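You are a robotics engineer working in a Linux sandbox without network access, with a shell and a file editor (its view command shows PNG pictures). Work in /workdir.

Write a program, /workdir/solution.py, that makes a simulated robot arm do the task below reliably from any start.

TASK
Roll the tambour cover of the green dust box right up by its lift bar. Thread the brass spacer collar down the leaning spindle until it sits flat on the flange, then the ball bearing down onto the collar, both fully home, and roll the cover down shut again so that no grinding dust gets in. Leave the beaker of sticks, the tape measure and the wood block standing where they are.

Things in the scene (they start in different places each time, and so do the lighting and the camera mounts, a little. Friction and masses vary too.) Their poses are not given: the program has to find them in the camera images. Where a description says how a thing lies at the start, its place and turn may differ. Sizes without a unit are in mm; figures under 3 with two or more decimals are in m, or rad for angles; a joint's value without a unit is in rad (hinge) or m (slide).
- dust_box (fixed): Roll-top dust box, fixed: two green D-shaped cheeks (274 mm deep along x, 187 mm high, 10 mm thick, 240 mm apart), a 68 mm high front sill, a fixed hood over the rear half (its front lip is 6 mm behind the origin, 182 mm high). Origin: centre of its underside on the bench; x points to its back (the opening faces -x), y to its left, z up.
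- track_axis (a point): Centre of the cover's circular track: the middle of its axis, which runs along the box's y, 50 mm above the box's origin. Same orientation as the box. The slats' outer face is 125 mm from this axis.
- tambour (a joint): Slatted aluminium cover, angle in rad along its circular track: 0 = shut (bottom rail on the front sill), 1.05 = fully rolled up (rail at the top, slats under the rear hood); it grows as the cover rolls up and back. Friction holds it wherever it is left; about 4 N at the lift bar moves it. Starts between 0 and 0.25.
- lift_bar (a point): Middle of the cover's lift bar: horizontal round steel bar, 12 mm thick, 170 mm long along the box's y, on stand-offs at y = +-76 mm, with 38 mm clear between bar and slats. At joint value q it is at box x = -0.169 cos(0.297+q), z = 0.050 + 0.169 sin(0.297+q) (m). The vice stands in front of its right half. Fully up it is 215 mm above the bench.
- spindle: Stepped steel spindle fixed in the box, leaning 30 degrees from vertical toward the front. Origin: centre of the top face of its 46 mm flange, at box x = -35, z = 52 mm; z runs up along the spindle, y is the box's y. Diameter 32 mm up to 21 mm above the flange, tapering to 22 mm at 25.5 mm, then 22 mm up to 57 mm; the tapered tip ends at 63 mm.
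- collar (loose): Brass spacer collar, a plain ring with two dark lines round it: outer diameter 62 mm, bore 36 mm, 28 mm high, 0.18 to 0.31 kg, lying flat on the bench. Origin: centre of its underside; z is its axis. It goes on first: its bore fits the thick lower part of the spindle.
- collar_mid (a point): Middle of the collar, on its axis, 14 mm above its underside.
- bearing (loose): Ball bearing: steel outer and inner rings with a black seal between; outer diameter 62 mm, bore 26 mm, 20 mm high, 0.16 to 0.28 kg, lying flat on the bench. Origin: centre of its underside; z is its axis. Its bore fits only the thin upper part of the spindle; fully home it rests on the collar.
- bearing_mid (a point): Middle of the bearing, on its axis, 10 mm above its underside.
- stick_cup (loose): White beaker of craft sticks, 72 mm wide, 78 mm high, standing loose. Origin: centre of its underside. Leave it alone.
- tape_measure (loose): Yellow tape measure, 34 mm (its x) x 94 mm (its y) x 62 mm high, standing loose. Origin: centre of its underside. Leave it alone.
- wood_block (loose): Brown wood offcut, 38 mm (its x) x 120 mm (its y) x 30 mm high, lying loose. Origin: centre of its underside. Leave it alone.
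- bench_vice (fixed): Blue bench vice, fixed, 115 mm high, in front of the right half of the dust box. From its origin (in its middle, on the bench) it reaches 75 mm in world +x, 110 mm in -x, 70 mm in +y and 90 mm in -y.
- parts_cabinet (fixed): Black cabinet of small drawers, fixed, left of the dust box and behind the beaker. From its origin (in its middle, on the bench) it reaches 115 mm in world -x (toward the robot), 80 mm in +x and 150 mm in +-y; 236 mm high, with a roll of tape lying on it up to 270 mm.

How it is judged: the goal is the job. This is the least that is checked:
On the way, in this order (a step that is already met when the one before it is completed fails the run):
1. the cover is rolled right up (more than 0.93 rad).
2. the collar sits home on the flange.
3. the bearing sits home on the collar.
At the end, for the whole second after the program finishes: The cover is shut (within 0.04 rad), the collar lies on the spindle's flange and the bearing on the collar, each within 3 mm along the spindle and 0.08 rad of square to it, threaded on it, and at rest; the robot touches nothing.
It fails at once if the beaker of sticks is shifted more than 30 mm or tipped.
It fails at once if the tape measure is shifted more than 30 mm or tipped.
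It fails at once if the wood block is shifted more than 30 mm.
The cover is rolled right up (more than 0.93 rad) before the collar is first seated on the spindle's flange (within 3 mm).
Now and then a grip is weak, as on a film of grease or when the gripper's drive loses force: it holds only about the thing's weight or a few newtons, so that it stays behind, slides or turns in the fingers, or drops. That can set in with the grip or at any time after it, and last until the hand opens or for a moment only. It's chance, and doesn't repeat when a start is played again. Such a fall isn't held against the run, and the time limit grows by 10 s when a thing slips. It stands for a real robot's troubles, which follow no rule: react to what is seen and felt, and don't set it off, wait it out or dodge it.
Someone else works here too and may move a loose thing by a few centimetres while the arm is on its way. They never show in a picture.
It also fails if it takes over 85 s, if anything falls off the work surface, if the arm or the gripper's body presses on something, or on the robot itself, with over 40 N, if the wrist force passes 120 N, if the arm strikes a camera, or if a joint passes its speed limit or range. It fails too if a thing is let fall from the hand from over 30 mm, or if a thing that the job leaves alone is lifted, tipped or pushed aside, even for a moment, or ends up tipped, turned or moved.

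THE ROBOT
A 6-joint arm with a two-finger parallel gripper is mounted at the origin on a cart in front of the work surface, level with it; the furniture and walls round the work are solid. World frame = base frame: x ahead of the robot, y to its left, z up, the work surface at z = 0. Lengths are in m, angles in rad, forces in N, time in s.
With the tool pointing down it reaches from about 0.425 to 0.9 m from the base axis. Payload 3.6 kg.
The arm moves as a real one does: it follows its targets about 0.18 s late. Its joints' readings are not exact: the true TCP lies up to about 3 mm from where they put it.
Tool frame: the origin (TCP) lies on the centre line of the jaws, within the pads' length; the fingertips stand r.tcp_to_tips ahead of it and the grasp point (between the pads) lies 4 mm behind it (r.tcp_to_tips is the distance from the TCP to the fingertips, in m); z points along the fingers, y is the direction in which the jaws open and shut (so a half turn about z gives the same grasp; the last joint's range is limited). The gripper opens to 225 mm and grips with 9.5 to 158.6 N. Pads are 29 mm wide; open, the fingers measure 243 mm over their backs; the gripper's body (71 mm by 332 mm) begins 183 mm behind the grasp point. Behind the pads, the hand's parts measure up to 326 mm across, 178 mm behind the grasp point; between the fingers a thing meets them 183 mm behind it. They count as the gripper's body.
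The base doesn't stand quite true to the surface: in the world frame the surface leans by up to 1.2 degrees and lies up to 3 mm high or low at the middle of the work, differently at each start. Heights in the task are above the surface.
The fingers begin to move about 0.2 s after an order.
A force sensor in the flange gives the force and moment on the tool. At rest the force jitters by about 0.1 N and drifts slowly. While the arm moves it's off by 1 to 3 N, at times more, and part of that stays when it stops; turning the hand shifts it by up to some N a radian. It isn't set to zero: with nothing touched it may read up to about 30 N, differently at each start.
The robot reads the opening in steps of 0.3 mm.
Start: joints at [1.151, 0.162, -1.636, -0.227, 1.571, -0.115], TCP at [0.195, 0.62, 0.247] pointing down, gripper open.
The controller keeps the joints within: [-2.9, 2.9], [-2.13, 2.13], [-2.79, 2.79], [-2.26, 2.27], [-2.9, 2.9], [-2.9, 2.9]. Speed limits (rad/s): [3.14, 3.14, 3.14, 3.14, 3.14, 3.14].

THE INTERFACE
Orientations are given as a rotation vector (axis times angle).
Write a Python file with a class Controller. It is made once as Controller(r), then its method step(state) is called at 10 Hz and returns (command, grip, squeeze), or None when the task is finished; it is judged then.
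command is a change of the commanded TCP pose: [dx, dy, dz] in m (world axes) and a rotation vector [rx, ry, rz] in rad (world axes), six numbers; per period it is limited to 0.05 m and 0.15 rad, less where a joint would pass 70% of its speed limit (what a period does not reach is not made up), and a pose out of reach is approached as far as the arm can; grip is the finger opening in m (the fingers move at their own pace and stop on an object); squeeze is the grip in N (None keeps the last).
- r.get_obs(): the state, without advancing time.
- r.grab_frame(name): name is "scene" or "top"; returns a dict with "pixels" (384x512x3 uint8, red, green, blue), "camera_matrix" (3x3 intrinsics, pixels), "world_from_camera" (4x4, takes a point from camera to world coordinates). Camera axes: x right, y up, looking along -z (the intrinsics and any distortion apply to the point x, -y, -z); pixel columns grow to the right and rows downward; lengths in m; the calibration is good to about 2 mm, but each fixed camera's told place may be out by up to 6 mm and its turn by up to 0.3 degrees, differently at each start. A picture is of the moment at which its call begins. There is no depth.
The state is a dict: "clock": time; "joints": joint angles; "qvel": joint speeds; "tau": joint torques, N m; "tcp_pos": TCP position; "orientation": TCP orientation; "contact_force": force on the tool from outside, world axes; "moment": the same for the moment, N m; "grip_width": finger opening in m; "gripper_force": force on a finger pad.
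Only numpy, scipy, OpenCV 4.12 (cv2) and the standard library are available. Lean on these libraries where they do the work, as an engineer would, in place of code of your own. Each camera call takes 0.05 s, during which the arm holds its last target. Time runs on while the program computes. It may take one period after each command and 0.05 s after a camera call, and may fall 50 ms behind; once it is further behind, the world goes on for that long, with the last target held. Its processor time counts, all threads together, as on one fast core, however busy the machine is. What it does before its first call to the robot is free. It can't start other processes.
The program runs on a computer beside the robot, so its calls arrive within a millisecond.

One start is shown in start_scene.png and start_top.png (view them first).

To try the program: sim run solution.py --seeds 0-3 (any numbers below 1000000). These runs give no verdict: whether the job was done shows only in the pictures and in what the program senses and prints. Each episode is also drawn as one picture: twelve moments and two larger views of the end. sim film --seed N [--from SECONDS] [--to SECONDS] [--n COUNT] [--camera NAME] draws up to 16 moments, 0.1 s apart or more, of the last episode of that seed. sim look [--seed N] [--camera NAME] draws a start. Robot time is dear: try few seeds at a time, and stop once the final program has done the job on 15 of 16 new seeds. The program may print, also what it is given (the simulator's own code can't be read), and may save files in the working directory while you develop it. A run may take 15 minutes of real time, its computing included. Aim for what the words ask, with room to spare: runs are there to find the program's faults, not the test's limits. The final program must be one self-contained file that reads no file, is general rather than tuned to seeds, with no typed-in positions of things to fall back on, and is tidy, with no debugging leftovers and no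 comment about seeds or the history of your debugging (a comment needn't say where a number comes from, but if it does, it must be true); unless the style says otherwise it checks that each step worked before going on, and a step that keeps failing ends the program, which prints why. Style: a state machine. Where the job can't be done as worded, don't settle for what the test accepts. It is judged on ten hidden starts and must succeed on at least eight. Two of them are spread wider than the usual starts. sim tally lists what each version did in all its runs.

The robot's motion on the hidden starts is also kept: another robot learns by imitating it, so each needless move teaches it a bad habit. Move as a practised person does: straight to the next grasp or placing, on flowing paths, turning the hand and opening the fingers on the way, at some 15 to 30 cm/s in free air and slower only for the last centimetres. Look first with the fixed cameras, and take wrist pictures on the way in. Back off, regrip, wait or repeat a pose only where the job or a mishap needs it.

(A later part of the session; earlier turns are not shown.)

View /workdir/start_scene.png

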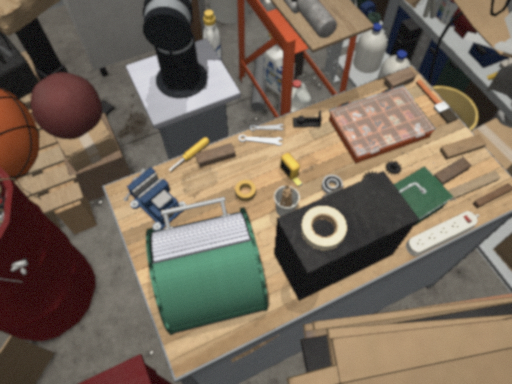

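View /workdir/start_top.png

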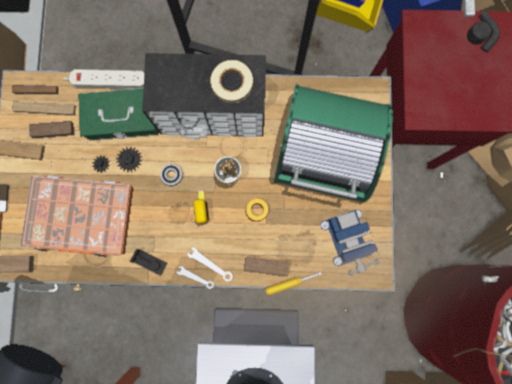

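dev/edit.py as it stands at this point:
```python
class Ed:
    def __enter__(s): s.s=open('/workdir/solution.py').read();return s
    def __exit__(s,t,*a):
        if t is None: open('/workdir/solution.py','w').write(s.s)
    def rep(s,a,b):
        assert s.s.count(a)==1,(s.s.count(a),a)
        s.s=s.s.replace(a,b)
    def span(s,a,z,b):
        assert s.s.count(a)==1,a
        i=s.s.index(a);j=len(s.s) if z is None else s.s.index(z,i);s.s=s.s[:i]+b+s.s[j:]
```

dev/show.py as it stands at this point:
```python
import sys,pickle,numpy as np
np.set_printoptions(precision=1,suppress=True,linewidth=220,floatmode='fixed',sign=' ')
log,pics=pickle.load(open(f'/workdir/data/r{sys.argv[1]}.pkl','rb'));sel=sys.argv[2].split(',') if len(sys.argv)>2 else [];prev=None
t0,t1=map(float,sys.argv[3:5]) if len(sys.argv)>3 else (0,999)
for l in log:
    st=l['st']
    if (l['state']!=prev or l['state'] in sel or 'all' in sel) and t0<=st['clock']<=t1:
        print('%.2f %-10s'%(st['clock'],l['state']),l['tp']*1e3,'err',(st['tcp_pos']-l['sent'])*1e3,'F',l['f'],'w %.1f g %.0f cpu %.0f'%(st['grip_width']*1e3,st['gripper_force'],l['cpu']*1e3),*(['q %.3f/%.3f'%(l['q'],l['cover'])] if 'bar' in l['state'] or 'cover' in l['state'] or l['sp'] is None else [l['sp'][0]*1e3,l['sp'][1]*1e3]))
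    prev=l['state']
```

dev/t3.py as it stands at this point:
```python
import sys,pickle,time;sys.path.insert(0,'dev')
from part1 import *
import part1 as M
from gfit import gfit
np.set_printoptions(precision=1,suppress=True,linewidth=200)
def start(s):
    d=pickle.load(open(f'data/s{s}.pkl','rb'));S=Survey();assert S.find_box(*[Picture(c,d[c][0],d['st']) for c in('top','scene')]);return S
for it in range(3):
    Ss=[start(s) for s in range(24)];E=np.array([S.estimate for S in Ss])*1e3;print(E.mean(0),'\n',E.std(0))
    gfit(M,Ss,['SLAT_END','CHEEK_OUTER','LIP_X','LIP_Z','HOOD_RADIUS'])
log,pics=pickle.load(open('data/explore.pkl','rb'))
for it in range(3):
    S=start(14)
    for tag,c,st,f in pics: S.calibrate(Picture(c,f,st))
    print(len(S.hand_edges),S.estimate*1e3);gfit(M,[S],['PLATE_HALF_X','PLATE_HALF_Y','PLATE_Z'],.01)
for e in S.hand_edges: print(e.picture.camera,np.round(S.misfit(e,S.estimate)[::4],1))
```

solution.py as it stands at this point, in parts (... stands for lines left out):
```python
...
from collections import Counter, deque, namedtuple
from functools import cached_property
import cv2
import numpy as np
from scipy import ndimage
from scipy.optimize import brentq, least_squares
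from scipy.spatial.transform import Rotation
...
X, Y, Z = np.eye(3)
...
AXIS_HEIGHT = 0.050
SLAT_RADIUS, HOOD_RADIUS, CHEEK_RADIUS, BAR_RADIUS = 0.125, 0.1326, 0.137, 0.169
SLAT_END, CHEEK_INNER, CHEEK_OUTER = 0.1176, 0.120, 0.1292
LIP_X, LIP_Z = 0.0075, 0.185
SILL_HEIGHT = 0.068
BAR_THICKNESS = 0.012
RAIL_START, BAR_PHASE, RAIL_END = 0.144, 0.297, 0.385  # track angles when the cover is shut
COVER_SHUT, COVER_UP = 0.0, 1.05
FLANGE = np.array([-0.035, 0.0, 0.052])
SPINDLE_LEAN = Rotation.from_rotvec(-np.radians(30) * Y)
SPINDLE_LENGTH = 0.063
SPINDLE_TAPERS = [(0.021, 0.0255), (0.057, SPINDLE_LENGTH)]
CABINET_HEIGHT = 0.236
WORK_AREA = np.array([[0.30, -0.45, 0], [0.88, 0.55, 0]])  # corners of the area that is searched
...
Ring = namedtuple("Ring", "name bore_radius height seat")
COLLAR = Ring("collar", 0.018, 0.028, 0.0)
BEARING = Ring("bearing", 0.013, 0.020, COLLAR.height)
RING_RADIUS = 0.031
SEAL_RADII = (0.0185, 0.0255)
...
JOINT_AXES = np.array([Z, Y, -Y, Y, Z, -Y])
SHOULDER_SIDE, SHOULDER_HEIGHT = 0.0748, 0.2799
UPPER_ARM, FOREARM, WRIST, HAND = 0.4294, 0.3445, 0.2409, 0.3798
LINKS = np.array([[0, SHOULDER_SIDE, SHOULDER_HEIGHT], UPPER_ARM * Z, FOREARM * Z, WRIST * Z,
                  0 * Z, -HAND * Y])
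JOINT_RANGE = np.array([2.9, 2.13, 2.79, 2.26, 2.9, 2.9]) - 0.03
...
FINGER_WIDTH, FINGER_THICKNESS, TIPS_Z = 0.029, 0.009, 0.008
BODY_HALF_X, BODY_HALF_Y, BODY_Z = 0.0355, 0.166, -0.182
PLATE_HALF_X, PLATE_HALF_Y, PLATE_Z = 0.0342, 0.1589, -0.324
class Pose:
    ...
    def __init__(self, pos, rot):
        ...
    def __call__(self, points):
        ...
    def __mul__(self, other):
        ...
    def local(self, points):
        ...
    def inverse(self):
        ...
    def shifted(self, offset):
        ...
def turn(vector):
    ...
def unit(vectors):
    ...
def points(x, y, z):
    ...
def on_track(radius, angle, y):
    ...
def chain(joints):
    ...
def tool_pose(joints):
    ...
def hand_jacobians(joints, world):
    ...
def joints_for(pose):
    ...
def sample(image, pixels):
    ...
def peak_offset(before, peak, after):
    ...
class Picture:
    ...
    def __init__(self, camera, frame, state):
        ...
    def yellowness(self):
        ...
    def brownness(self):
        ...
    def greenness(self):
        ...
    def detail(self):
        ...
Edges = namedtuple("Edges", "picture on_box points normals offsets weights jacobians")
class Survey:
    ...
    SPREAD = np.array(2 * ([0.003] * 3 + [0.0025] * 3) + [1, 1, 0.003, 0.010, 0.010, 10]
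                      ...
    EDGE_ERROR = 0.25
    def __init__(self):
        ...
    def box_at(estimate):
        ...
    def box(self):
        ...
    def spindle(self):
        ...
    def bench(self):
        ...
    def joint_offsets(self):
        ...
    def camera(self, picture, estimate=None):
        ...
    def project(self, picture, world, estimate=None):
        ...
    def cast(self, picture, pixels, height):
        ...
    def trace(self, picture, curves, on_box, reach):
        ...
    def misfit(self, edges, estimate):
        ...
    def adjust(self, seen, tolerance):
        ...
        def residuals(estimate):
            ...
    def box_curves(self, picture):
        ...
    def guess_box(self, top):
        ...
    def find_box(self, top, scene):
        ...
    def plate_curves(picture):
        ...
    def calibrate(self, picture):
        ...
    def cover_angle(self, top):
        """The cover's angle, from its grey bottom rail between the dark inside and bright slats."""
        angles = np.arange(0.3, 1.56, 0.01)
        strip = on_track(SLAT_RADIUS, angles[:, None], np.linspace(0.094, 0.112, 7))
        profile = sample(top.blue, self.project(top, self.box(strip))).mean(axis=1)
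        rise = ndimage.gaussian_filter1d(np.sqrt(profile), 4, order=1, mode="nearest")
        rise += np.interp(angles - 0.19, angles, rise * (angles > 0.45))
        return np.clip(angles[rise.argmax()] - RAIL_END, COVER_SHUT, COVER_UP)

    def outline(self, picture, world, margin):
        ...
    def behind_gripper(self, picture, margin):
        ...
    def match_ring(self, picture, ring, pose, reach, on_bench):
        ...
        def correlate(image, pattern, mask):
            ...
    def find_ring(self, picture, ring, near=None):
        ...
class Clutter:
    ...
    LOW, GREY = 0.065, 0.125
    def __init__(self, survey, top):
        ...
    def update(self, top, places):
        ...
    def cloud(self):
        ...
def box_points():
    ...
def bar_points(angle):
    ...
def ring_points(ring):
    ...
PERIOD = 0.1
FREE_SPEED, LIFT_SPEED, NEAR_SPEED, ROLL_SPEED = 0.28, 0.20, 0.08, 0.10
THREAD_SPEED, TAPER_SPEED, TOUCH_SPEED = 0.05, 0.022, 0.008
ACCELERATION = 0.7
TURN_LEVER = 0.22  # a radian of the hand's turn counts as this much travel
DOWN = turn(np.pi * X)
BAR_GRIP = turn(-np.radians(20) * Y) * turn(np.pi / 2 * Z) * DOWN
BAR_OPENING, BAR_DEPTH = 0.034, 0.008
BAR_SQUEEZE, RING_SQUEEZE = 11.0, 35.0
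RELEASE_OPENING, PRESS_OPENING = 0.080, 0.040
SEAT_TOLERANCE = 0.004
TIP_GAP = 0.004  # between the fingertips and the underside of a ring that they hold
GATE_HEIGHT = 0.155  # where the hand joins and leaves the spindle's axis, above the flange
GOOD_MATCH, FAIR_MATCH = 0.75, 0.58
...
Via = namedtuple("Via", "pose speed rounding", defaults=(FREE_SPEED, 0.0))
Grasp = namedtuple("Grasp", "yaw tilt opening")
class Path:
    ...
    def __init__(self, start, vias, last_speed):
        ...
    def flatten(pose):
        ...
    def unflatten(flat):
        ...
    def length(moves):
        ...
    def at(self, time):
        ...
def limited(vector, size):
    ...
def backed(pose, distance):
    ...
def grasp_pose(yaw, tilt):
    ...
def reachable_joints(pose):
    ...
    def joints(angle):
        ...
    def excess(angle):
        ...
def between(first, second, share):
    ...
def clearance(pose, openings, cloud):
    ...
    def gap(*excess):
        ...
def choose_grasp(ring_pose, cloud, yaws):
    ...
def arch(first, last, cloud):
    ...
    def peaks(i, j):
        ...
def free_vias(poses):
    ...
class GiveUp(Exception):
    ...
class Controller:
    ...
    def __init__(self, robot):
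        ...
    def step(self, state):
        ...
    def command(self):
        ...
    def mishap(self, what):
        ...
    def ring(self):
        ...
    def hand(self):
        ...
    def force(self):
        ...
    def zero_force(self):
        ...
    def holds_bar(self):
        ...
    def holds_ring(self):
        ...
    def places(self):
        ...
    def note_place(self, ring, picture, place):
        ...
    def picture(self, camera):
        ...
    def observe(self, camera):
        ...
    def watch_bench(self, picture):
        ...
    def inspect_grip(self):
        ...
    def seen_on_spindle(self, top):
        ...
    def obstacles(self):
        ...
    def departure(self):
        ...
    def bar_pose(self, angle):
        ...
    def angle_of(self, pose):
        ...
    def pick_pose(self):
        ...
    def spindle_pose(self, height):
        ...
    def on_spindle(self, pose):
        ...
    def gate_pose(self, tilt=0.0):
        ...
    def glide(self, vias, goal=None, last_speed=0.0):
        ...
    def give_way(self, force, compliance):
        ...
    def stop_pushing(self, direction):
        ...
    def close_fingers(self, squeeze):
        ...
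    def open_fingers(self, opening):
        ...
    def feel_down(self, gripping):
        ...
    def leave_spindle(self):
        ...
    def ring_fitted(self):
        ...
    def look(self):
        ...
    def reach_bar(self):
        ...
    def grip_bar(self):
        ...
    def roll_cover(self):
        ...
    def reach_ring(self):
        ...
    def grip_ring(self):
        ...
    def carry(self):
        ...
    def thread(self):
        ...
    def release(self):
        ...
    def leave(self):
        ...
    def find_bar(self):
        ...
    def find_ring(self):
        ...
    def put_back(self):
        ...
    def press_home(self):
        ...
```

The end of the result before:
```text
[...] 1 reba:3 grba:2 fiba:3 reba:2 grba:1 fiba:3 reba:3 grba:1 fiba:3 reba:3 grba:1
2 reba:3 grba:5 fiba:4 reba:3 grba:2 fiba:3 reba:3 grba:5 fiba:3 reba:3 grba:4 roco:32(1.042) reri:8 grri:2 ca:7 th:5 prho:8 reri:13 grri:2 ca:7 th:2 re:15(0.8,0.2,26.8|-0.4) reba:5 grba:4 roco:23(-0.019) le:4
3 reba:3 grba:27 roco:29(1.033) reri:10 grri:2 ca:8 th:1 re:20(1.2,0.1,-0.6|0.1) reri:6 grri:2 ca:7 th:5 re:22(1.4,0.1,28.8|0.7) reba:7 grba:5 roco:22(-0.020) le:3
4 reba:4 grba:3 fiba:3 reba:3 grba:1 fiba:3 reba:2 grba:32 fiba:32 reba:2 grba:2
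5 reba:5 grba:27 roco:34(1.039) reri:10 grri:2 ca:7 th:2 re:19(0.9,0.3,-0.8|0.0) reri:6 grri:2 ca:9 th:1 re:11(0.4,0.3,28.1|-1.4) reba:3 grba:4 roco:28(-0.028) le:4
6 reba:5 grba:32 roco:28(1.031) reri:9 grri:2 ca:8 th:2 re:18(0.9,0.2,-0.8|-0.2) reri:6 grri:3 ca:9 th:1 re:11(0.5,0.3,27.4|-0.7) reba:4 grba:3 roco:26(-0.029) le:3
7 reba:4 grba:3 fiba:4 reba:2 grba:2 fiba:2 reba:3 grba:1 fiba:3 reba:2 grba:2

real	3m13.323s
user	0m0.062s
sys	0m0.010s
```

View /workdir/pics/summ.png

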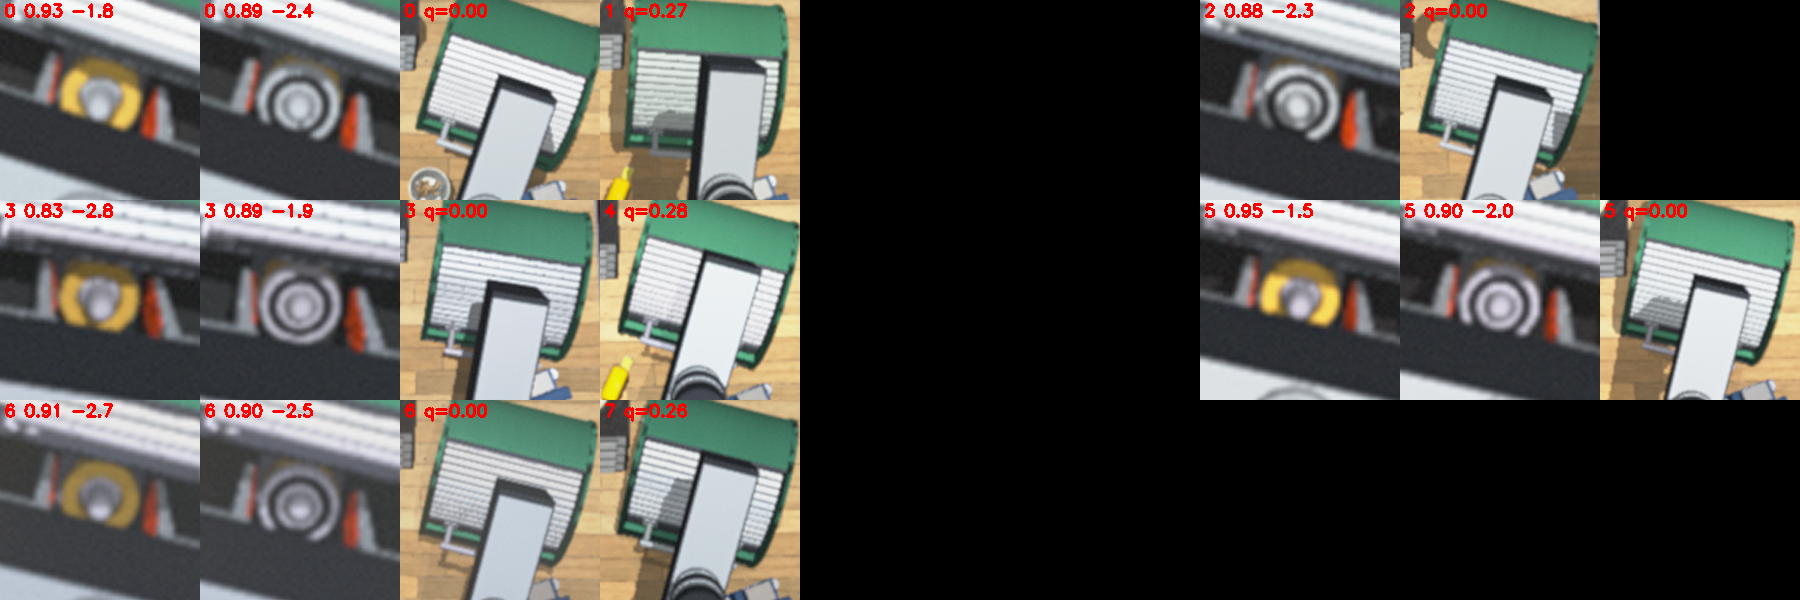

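```bash
cd /workdir; cat > dev/e3.py <<'E'
from edit import Ed
with Ed() as e:
    e.rep("rise += np.interp(angles - 0.19, angles, rise * (angles > 0.45))","rise += np.minimum(rise, np.interp(angles - 0.19, angles, rise.clip(0) * (angles > 0.7)))")
E
(cd dev; python3 e3.py); cat > dev/t8.py <<'E'
import pickle,glob,sys;sys.path.insert(0,'/workdir')
from solution import *
np.set_printoptions(precision=2,suppress=True,linewidth=200)
q=[]
for s in range(24):
    d=pickle.load(open(f'data/s{s}.pkl','rb'));P=[Picture(c,d[c][0],d['st']) for c in('top','scene')];S=Survey();S.find_box(*P);q.append(S.cover_angle(P[0]))
print(np.array(q))
for fn in sorted(glob.glob('data/r[0-9]*.pkl')):
  log,pics=pickle.load(open(fn,'rb'));q=[]
  for tag,c,st,f,est,n,held in pics:
    S.estimate=est
    if c=='top' and tag in('find_bar','END','release','thread'):q.append('%s %.2f'%(tag[:3],S.cover_angle(Picture(c,f,st))))
  print(fn,*q)
E
python3 dev/t8.py;  python3 dev/show.py 2 thread,press_home 25.5 34| cut -c1-170; python3 dev/show.py 6 roll_cover 32.2 40| cut -c1-170; python3 dev/show.py 6 roll_cover 6 9| cut -c1-170
```

```text
[0.19 0.07 0.14 0.01 0.15 0.01 0.23 0.07 0.2  0.18 0.12 0.02 0.07 0.01 0.15 0.14 0.15 0.06 0.23 0.08 0.08 0.15 0.1  0.15]
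data/r0.pkl fin 0.19 fin 0.17 fin 0.17 thr 1.02 rel 1.02 thr 1.02 rel 1.02 END 0.00
data/r1.pkl fin 0.07 fin 0.07 fin 0.07 END 0.07
data/r10.pkl thr 1.02 rel 1.02 thr 1.02 rel 1.02
data/r11.pkl thr 1.02 rel 1.02 thr 1.02 rel 1.02
data/r2.pkl fin 0.10 fin 0.07 fin 0.04 thr 1.02 thr 1.02 rel 1.02 END 0.00
data/r3.pkl thr 1.02 rel 1.02 thr 1.02 rel 1.02 END 0.00
data/r4.pkl fin 0.13 fin 0.12 fin 0.09 END 0.09
data/r5.pkl thr 1.02 rel 1.02 thr 1.02 rel 1.02 END 0.00
data/r6.pkl thr 1.03 rel 1.03 thr 1.03 rel 1.03 END 0.00
data/r7.pkl fin 0.07 fin 0.07 fin 0.07 END 0.07
data/r8.pkl thr 1.02 rel 1.02 thr 1.02 rel 1.02
data/r9.pkl thr 1.03 rel 1.03 thr 1.03 rel 1.03
25.50 thread     [ 657.1 -169.3   61.6] err [-2.7  1.1  5.6] F [-0.9  0.1  0.1] w 60.1 g 35 cpu 1 [-0.0 -0.0  4.5] [  0.3   0.4  10.8]
25.60 thread     [ 657.6 -169.5   60.7] err [-1.9  0.9  4.2] F [-0.2 -0.2  0.1] w 60.1 g 35 cpu 0 [-0.0 -0.0  3.5] [ 0.3  0.3  8.2]
25.70 thread     [ 658.0 -169.6   60.0] err [-1.3  0.7  3.2] F [-0.5 -0.0  0.1] w 60.1 g 35 cpu 0 [-0.0 -0.0  2.7] [ 0.4  0.3  6.2]
25.80 thread     [ 658.4 -169.7   59.3] err [-1.0  0.6  2.7] F [-0.3  0.1 -0.1] w 60.1 g 35 cpu 0 [-0.0 -0.0  1.9] [ 0.4  0.4  4.8]
25.90 thread     [ 658.8 -169.8   58.6] err [-0.9  0.6  2.5] F [ 0.0 -0.2 -0.3] w 60.1 g 35 cpu 0 [-0.0 -0.0  1.1] [ 0.4  0.4  3.8]
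26.00 thread     [ 659.2 -169.9   57.9] err [-0.9  0.6  2.4] F [ 0.1  0.1 -0.1] w 60.1 g 35 cpu 0 [-0.0 -0.0  0.3] [ 0.4  0.4  2.9]
26.10 thread     [ 659.6 -170.0   57.2] err [-0.8  0.6  2.4] F [-0.1 -0.1  0.2] w 60.1 g 35 cpu 0 [-0.0 -0.0 -0.5] [ 0.4  0.3  2.1]
26.20 thread     [ 659.9 -170.1   56.5] err [-0.8  0.5  2.6] F [-2.8  0.6  3.7] w 60.1 g 35 cpu 0 [-0.0 -0.0 -1.3] [ 0.6  0.3  1.4]
26.30 thread     [ 660.3 -170.2   55.8] err [-0.5  0.4  3.0] F [-2.2  0.4  4.6] w 60.1 g 35 cpu 0 [-0.0 -0.0 -2.1] [ 1.0  0.3  0.8]
26.40 thread     [ 660.7 -170.3   55.1] err [-0.6  0.5  2.9] F [-2.3  0.6  4.4] w 60.1 g 35 cpu 0 [-0.0 -0.0 -2.9] [ 0.9  0.4 -0.1]
26.50 thread     [ 661.1 -170.4   54.4] err [-0.7  0.5  2.7] F [-2.2  0.7  4.4] w 60.1 g 35 cpu 0 [-0.0 -0.0 -3.7] [ 0.7  0.4 -1.0]
26.60 thread     [ 661.5 -170.6   53.7] err [-0.7  0.6  2.6] F [-2.1  0.3  4.3] w 60.1 g 35 cpu 0 [-0.0 -0.0 -4.5] [ 0.6  0.4 -1.8]
26.70 thread     [ 661.9 -170.7   53.0] err [-0.7  0.6  2.6] F [-1.9  0.0  4.5] w 60.1 g 35 cpu 0 [-0.0 -0.0 -5.3] [ 0.6  0.4 -2.6]
26.80 thread     [ 662.2 -170.8   52.4] err [-0.7  0.6  2.5] F [-1.7  0.5  5.1] w 60.1 g 35 cpu 0 [-0.0 -0.0 -6.1] [ 0.5  0.4 -3.5]
26.90 thread     [ 662.6 -170.9   51.7] err [-0.8  0.6  2.4] F [-1.6  0.5  4.9] w 60.1 g 35 cpu 0 [-0.0 -0.0 -6.9] [ 0.5  0.4 -4.3]
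27.00 thread     [ 663.0 -171.0   51.0] err [-0.8  0.6  2.4] F [-1.9  0.9  4.5] w 60.1 g 35 cpu 0 [-0.0 -0.0 -7.7] [ 0.4  0.4 -5.1]
27.10 thread     [ 663.4 -171.1   50.3] err [-0.8  0.6  2.4] F [-1.4  1.0  4.7] w 60.1 g 35 cpu 0 [-0.0 -0.0 -8.5] [ 0.4  0.4 -5.9]
27.20 press_home [ 662.0 -170.7   52.7] err [ 0.9  0.1 -0.7] F [-1.5  0.7  4.4] w 60.1 g 35 cpu 0 [-0.0 -0.0 -5.7] [ 0.4  0.4 -6.7]
27.30 press_home [ 662.0 -170.7   52.7] err [ 1.1  0.1 -1.1] F [-4.6  1.6  6.5] w 60.1 g 35 cpu 1 [-0.0 -0.0 -5.7] [ 0.4  0.4 -7.2]
27.40 press_home [ 662.0 -170.7   52.7] err [ 1.1  0.1 -1.2] F [-4.5  1.4  6.5] w 60.1 g 35 cpu 0 [-0.0 -0.0 -5.7] [ 0.3  0.4 -7.3]
27.50 press_home [ 662.0 -170.7   52.7] err [ 1.1 -0.0 -1.2] F [-0.1 -0.7  2.3] w 68.4 g 0 cpu 0 [-0.0 -0.0 -5.7] [ 0.3  0.3 -7.3]
27.60 press_home [ 659.9 -170.1   56.7] err [ 3.3 -0.7 -5.0] F [-0.2 -0.3 -0.1] w 78.1 g 0 cpu 0 [ -1.3  -0.0 -25.2] [ -0.8   0.2 -31.2]
27.70 press_home [ 655.3 -168.8   65.2] err [  8.5  -2.2 -11.7] F [-0.2  0.0  0.5] w 79.8 g 0 cpu 0 [ -1.2  -0.0 -15.4] [  0.7   0.2 -29.9]
27.80 press_home [ 647.2 -166.5   80.4] err [ 15.9  -4.3 -23.1] F [ 1.4 -1.1  0.5] w 80.1 g 0 cpu 0 [-0.9 -0.0  2.0] [  2.1   0.3 -26.3]
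27.90 press_home [ 637.8 -163.8   97.8] err [ 21.2  -5.3 -34.8] F [ 0.9  0.1  0.1] w 80.1 g 0 cpu 0 [-0.6 -0.0 22.0] [  1.1   0.8 -19.2]
28.00 press_home [ 628.7 -161.2  114.8] err [ 24.4  -5.4 -40.4] F [ 1.6  0.1 -0.3] w 80.1 g 0 cpu 0 [-0.3 -0.0 41.4] [ 1.3  1.5 -6.2]
28.10 press_home [ 622.2 -159.4  126.8] err [ 23.4  -4.8 -37.2] F [ 0.0  0.2  1.9] w 80.1 g 0 cpu 0 [-0.1  0.0 55.1] [  2.1   1.9  10.9]
28.20 press_home [ 619.5 -158.6  131.8] err [ 17.7  -3.4 -25.9] F [-0.3 -0.4  2.6] w 80.1 g 0 cpu 0 [-0.0 -0.0 60.9] [  2.8   1.6  29.4]
28.30 press_home [ 618.5 -158.4  133.7] err [ 11.3  -2.0 -13.9] F [-1.0 -0.2  3.5] w 80.1 g 0 cpu 0 [  0.0   0.0  63.0] [  3.2   1.1  45.2]
28.40 press_home [ 618.5 -158.4  133.7] err [ 6.3 -0.8 -4.8] F [ 0.1  0.3  3.1] w 80.1 g 0 cpu 0 [  0.0   0.0  63.0] [  3.2   0.9  55.7]
28.50 press_home [ 618.5 -158.4  133.7] err [ 3.3  0.5 -0.8] F [ 0.2  0.5  2.4] w 80.1 g 0 cpu 0 [  0.0   0.0  63.0] [  2.4   1.3  60.8]
28.60 press_home [ 618.5 -158.4  133.7] err [ 1.6  0.7  0.3] F [ 0.2  0.0  1.7] w 80.1 g 0 cpu 0 [  0.0   0.0  63.0] [  1.4   1.1  62.6]
28.70 press_home [ 618.5 -158.4  133.7] err [ 0.8  0.5  0.5] F [ 0.7 -0.1  1.9] w 71.7 g 0 cpu 0 [  0.0   0.0  63.0] [  0.8   0.7  63.2]
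28.80 press_home [ 618.5 -158.4  133.7] err [ 0.4  0.3  0.4] F [ 0.7  0.0  1.9] w 58.7 g 0 cpu 1 [  0.0   0.0  63.0] [  0.5   0.4  63.3]
28.90 press_home [ 619.6 -158.7  131.8] err [-0.8  0.5  2.3] F [-0.2  0.1  0.0] w 45.4 g 0 cpu 1 [ 0.0 -0.0 60.8] [  0.4   0.2  63.3]
29.00 press_home [ 620.7 -159.0  129.9] err [-1.9  0.8  4.2] F [-0.1 -0.2 -0.1] w 40.7 g 0 cpu 0 [-0.0 -0.0 58.6] [  0.4   0.2  63.3]
29.10 press_home [ 621.7 -159.3  128.0] err [-3.0  1.1  6.1] F [ 0.2 -0.1  2.8] w 40.2 g 0 cpu 0 [  0.0   0.0  56.4] [  0.4   0.3  63.3]
29.20 press_home [ 622.8 -159.6  126.1] err [-4.1  1.5  5.7] F [-0.7 -0.5  0.9] w 39.9 g 0 cpu 0 [  0.0   0.0  54.2] [-1.0  0.3 61.3]
29.30 press_home [ 623.8 -159.9  124.2] err [-4.9  1.6  5.0] F [-0.6 -0.4 -0.1] w 39.9 g 0 cpu 0 [  0.0   0.0  52.0] [-2.0  0.2 58.9]
29.40 press_home [ 624.9 -160.2  122.2] err [-5.6  1.8  3.8] F [-0.8  0.1 -0.2] w 39.9 g 0 cpu 0 [  0.0   0.0  49.8] [-3.4  0.1 56.0]
29.50 press_home [ 626.0 -160.5  120.3] err [-4.9  1.3  4.1] F [-0.1  0.2  0.7] w 39.9 g 0 cpu 1 [  0.0   0.0  47.6] [-2.4 -0.1 53.7]
29.60 press_home [ 627.0 -160.8  118.4] err [-4.1  0.8  4.6] F [-0.7 -0.3  0.3] w 39.9 g 0 cpu 0 [  0.0   0.0  45.4] [-1.4 -0.4 51.5]
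29.70 press_home [ 628.1 -161.1  116.5] err [-3.6  0.5  5.0] F [-0.8  0.4  0.3] w 39.9 g 0 cpu 0 [  0.0   0.0  43.2] [-0.6 -0.6 49.3]
29.80 press_home [ 629.1 -161.4  114.6] err [-3.3  0.2  5.2] F [-1.1 -0.2  0.1] w 39.9 g 0 cpu 0 [  0.0   0.0  41.0] [-0.2 -0.8 47.1]
29.90 press_home [ 630.2 -161.7  112.7] err [-3.1  0.1  5.3] F [-1.4 -0.1 -0.1] w 39.9 g 0 cpu 0 [  0.0   0.0  38.8] [ 0.1 -0.8 45.0]
30.00 press_home [ 631.3 -162.0  110.8] err [-2.8  0.5  5.5] F [-1.1 -0.5  0.4] w 39.9 g 0 cpu 1 [  0.0   0.0  36.6] [ 0.3 -0.3 42.8]
30.10 press_home [ 632.3 -162.3  108.9] err [-2.7  1.0  5.5] F [-0.8 -0.4 -0.3] w 39.9 g 0 cpu 2 [  0.0   0.0  34.4] [  0.3   0.3  40.7]
30.20 press_home [ 633.4 -162.6  107.0] err [-2.5  1.3  5.6] F [-1.0  0.3  0.1] w 39.9 g 0 cpu 0 [  0.0   0.0  32.2] [  0.4   0.6  38.5]
30.30 press_home [ 634.4 -162.9  105.1] err [-2.5  1.5  5.6] F [-0.5  0.3 -0.0] w 39.9 g 0 cpu 1 [  0.0   0.0  30.0] [  0.4   0.9  36.3]
30.40 press_home [ 635.5 -163.2  103.2] err [-2.4  1.7  5.6] F [-0.6 -0.0  0.1] w 39.9 g 0 cpu 0 [  0.0   0.0  27.8] [  0.4   1.0  34.1]
30.50 press_home [ 636.6 -163.5  101.3] err [-2.3  1.8  5.6] F [-0.9 -0.1  0.2] w 39.9 g 0 cpu 0 [  0.0   0.0  25.6] [  0.5   1.1  31.9]
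30.60 press_home [ 637.6 -163.8   99.4] err [-2.5  1.4  5.6] F [-0.4  0.2 -0.2] w 39.9 g 0 cpu 0 [  0.0   0.0  23.4] [  0.4   0.7  29.7]
30.70 press_home [ 638.7 -164.1   97.5] err [-2.5  1.3  5.6] F [-1.5  0.0  0.2] w 39.9 g 0 cpu 0 [  0.0   0.0  21.2] [  0.4   0.6  27.5]
30.80 press_home [ 639.7 -164.4   95.6] err [-2.5  1.2  5.6] F [-0.8 -0.2  0.3] w 39.9 g 0 cpu 0 [  0.0   0.0  19.0] [  0.5   0.5  25.3]
30.90 press_home [ 640.8 -164.7   93.7] err [-2.6  1.2  5.6] F [-0.8 -0.4  0.4] w 39.9 g 0 cpu 0 [  0.0   0.0  16.8] [  0.5   0.4  23.1]
31.00 press_home [ 641.9 -165.0   91.8] err [-2.6  1.1  5.6] F [-0.7 -0.2  0.5] w 39.9 g 0 cpu 0 [  0.0   0.0  14.6] [  0.4   0.4  20.9]
31.10 press_home [ 642.9 -165.3   89.9] err [-2.6  1.1  5.6] F [-0.8 -0.2  0.1] w 39.9 g 0 cpu 1 [  0.0   0.0  12.4] [  0.4   0.4  18.7]
31.20 press_home [ 644.0 -165.6   88.0] err [-2.6  1.1  5.6] F [-0.4 -0.3  0.0] w 39.9 g 0 cpu 2 [  0.0   0.0  10.2] [  0.4   0.4  16.5]
31.30 press_home [ 645.0 -165.9   86.1] err [-2.6  1.1  5.6] F [-0.4 -0.4  0.3] w 39.9 g 0 cpu 0 [ 0.0  0.0  8.0] [  0.4   0.3  14.3]
31.40 press_home [ 646.0 -166.2   84.2] err [-2.5  1.1  5.5] F [-0.7  0.2  0.2] w 39.9 g 0 cpu 1 [ 0.0  0.0  5.9] [  0.4   0.4  12.1]
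31.50 press_home [ 646.8 -166.4   83.0] err [-2.2  1.0  4.9] F [-0.8 -0.1  0.1] w 39.9 g 0 cpu 0 [ 0.0  0.0  4.4] [ 0.4  0.3  9.9]
31.60 press_home [ 647.3 -166.5   82.1] err [-1.7  0.8  4.0] F [-0.6 -0.3 -0.2] w 39.9 g 0 cpu 1 [ 0.0  0.0  3.4] [ 0.4  0.4  7.8]
31.70 press_home [ 647.6 -166.7   81.4] err [-1.3  0.7  3.1] F [-0.7  0.1  0.4] w 39.9 g 0 cpu 1 [ 0.0  0.0  2.6] [ 0.4  0.3  6.0]
31.80 press_home [ 648.0 -166.8   80.7] err [-1.0  0.6  2.6] F [-0.5 -0.3  0.2] w 39.9 g 0 cpu 1 [ 0.0  0.0  1.8] [ 0.4  0.3  4.7]
31.90 press_home [ 648.4 -166.9   80.0] err [-0.9  0.6  2.5] F [-0.8  0.2  0.2] w 39.9 g 0 cpu 1 [ 0.0  0.0  1.0] [ 0.4  0.4  3.7]
32.00 press_home [ 648.8 -167.0   79.3] err [-0.9  0.6  2.4] F [-1.0  0.1  0.1] w 39.9 g 0 cpu 0 [ 0.0  0.0  0.2] [ 0.4  0.3  2.8]
32.10 reach_ring [ 645.5 -166.0   85.3] err [ 3.0 -0.5 -3.6] F [-8.0  2.1  8.6] w 39.9 g 9 cpu 15 [ 0.0  0.0  7.1] [ 0.9  0.4  2.5]
32.27 roll_cover [ 555.2 -141.7   90.9] err [ 1.6  1.1  4.7] F [-1.2  6.6  1.5] w 11.6 g 11 cpu 1 q 0.021/1.050
32.38 roll_cover [ 554.7 -141.6   89.3] err [ 1.5  1.2  4.7] F [-0.7  6.8  1.4] w 11.6 g 11 cpu 0 q 0.011/1.050
32.48 roll_cover [ 554.3 -141.5   87.8] err [ 1.5  1.1  4.8] F [-0.2  7.2  1.4] w 11.6 g 11 cpu 0 q 0.002/1.050
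32.58 roll_cover [ 553.9 -141.4   86.3] err [ 1.5  1.1  4.7] F [-0.5  7.1  1.0] w 11.6 g 11 cpu 2 q -0.008/1.050
32.67 roll_cover [ 555.4 -141.8   91.3] err [ 0.1  1.4 -1.0] F [-10.1   9.6  16.7] w 11.6 g 11 cpu 1 q -0.011/0.000
32.77 roll_cover [ 555.4 -141.8   91.3] err [ 0.1  1.2 -1.4] F [-9.6  7.0 14.9] w 11.4 g 11 cpu 0 q -0.014/0.000
32.88 roll_cover [ 555.4 -141.8   91.3] err [ 0.0  1.2 -1.4] F [-0.4  4.0 15.0] w 11.4 g 11 cpu 0 q -0.014/0.000
32.98 roll_cover [ 555.4 -141.8   91.3] err [-2.0  2.0 -3.6] F [-1.0  1.0 -1.3] w 19.9 g 0 cpu 0 q -0.029/0.000
33.08 leave      [ 554.1 -141.5   95.1] err [-1.7  2.1 -7.8] F [-0.4  0.6 -0.9] w 31.3 g 0 cpu 0 [-89.7  -0.7  88.3] [-95.5   1.1  82.5]
6.08 roll_cover [ 630.4 -159.5  193.2] err [-24.5   6.6 -20.6] F [ 0.2 -3.5 -4.9] w 11.6 g 11 cpu 0 q 0.556/0.255
6.17 roll_cover [ 639.2 -161.5  197.6] err [-25.6   7.2 -17.6] F [  7.9  -3.7 -17.4] w 11.6 g 11 cpu 0 q 0.620/0.255
6.28 roll_cover [ 648.3 -163.6  201.5] err [-26.1   7.6 -14.7] F [  8.0  -3.5 -16.3] w 11.6 g 11 cpu 0 q 0.683/0.255
6.38 roll_cover [ 657.5 -165.7  204.9] err [-26.8   7.8 -12.9] F [  3.5  -1.7 -12.6] w 11.6 g 11 cpu 1 q 0.743/0.255
6.47 roll_cover [ 664.0 -167.3  206.9] err [-24.0   7.1  -9.9] F [  1.7   0.1 -10.6] w 11.6 g 11 cpu 1 q 0.806/0.255
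6.58 roll_cover [ 668.0 -168.2  207.9] err [-18.1   5.6  -6.3] F [  2.7   0.2 -10.3] w 11.6 g 11 cpu 0 q 0.871/0.255
6.67 roll_cover [ 670.4 -168.8  208.5] err [-12.2   4.2  -3.6] F [  3.0   1.5 -10.3] w 11.6 g 11 cpu 0 q 0.924/0.255
6.78 roll_cover [ 671.9 -169.1  208.7] err [-7.7  3.2 -1.8] F [ 3.1  2.7 -9.6] w 11.6 g 11 cpu 0 q 0.962/0.255
6.88 roll_cover [ 672.8 -169.3  208.8] err [-4.6  2.4 -0.7] F [ 2.5  3.2 -9.6] w 11.6 g 11 cpu 0 q 0.987/0.255
6.97 roll_cover [ 673.6 -169.5  208.9] err [-3.0  2.0 -0.2] F [ 2.0  4.4 -8.9] w 11.6 g 11 cpu 1 q 1.002/0.255
7.08 roll_cover [ 674.4 -169.7  209.0] err [-2.1  1.7  0.2] F [ 1.2  5.1 -8.7] w 11.6 g 11 cpu 1 q 1.012/0.255
7.17 roll_cover [ 675.1 -169.8  209.2] err [-1.8  1.7  0.2] F [-8.5  7.7 -2.5] w 11.6 g 11 cpu 0 q 1.019/0.255
7.28 roll_cover [ 675.8 -170.0  209.5] err [-2.3  1.8 -0.3] F [-23.5  12.7   7.1] w 11.6 g 11 cpu 0 q 1.020/0.255
7.38 roll_cover [ 676.0 -170.0  209.7] err [-1.7  1.6 -0.2] F [-23.4  12.6   7.0] w 13.3 g 11 cpu 1 q 1.025/0.255
7.47 roll_cover [ 675.9 -170.0  209.9] err [-0.9  1.4 -0.1] F [-22.8  12.3   6.3] w 14.7 g 11 cpu 0 q 1.029/0.255
7.58 roll_cover [ 674.2 -169.6  209.4] err [ 1.2  1.0  0.5] F [-22.7  12.2   5.8] w 15.5 g 11 cpu 0 q 1.031/1.050
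7.67 roll_cover [ 674.2 -169.6  209.4] err [ 1.2  1.0  0.5] F [-22.7  12.2   5.9] w 15.5 g 11 cpu 0 q 1.032/1.050
7.78 roll_cover [ 674.2 -169.6  209.4] err [ 1.2  0.9  0.5] F [-22.7  12.3   6.2] w 15.5 g 11 cpu 1 q 1.031/1.050
7.88 roll_cover [ 674.2 -169.6  209.4] err [ 0.9 -0.1  0.6] F [-0.2  0.6  1.0] w 24.1 g 0 cpu 0 q 1.031/1.050
7.97 reach_ring [ 673.0 -169.3  212.8] err [ 2.2 -0.3 -2.8] F [ 7.8 -4.4 -2.1] w 32.7 g 0 cpu 18 q 1.032/1.050
```

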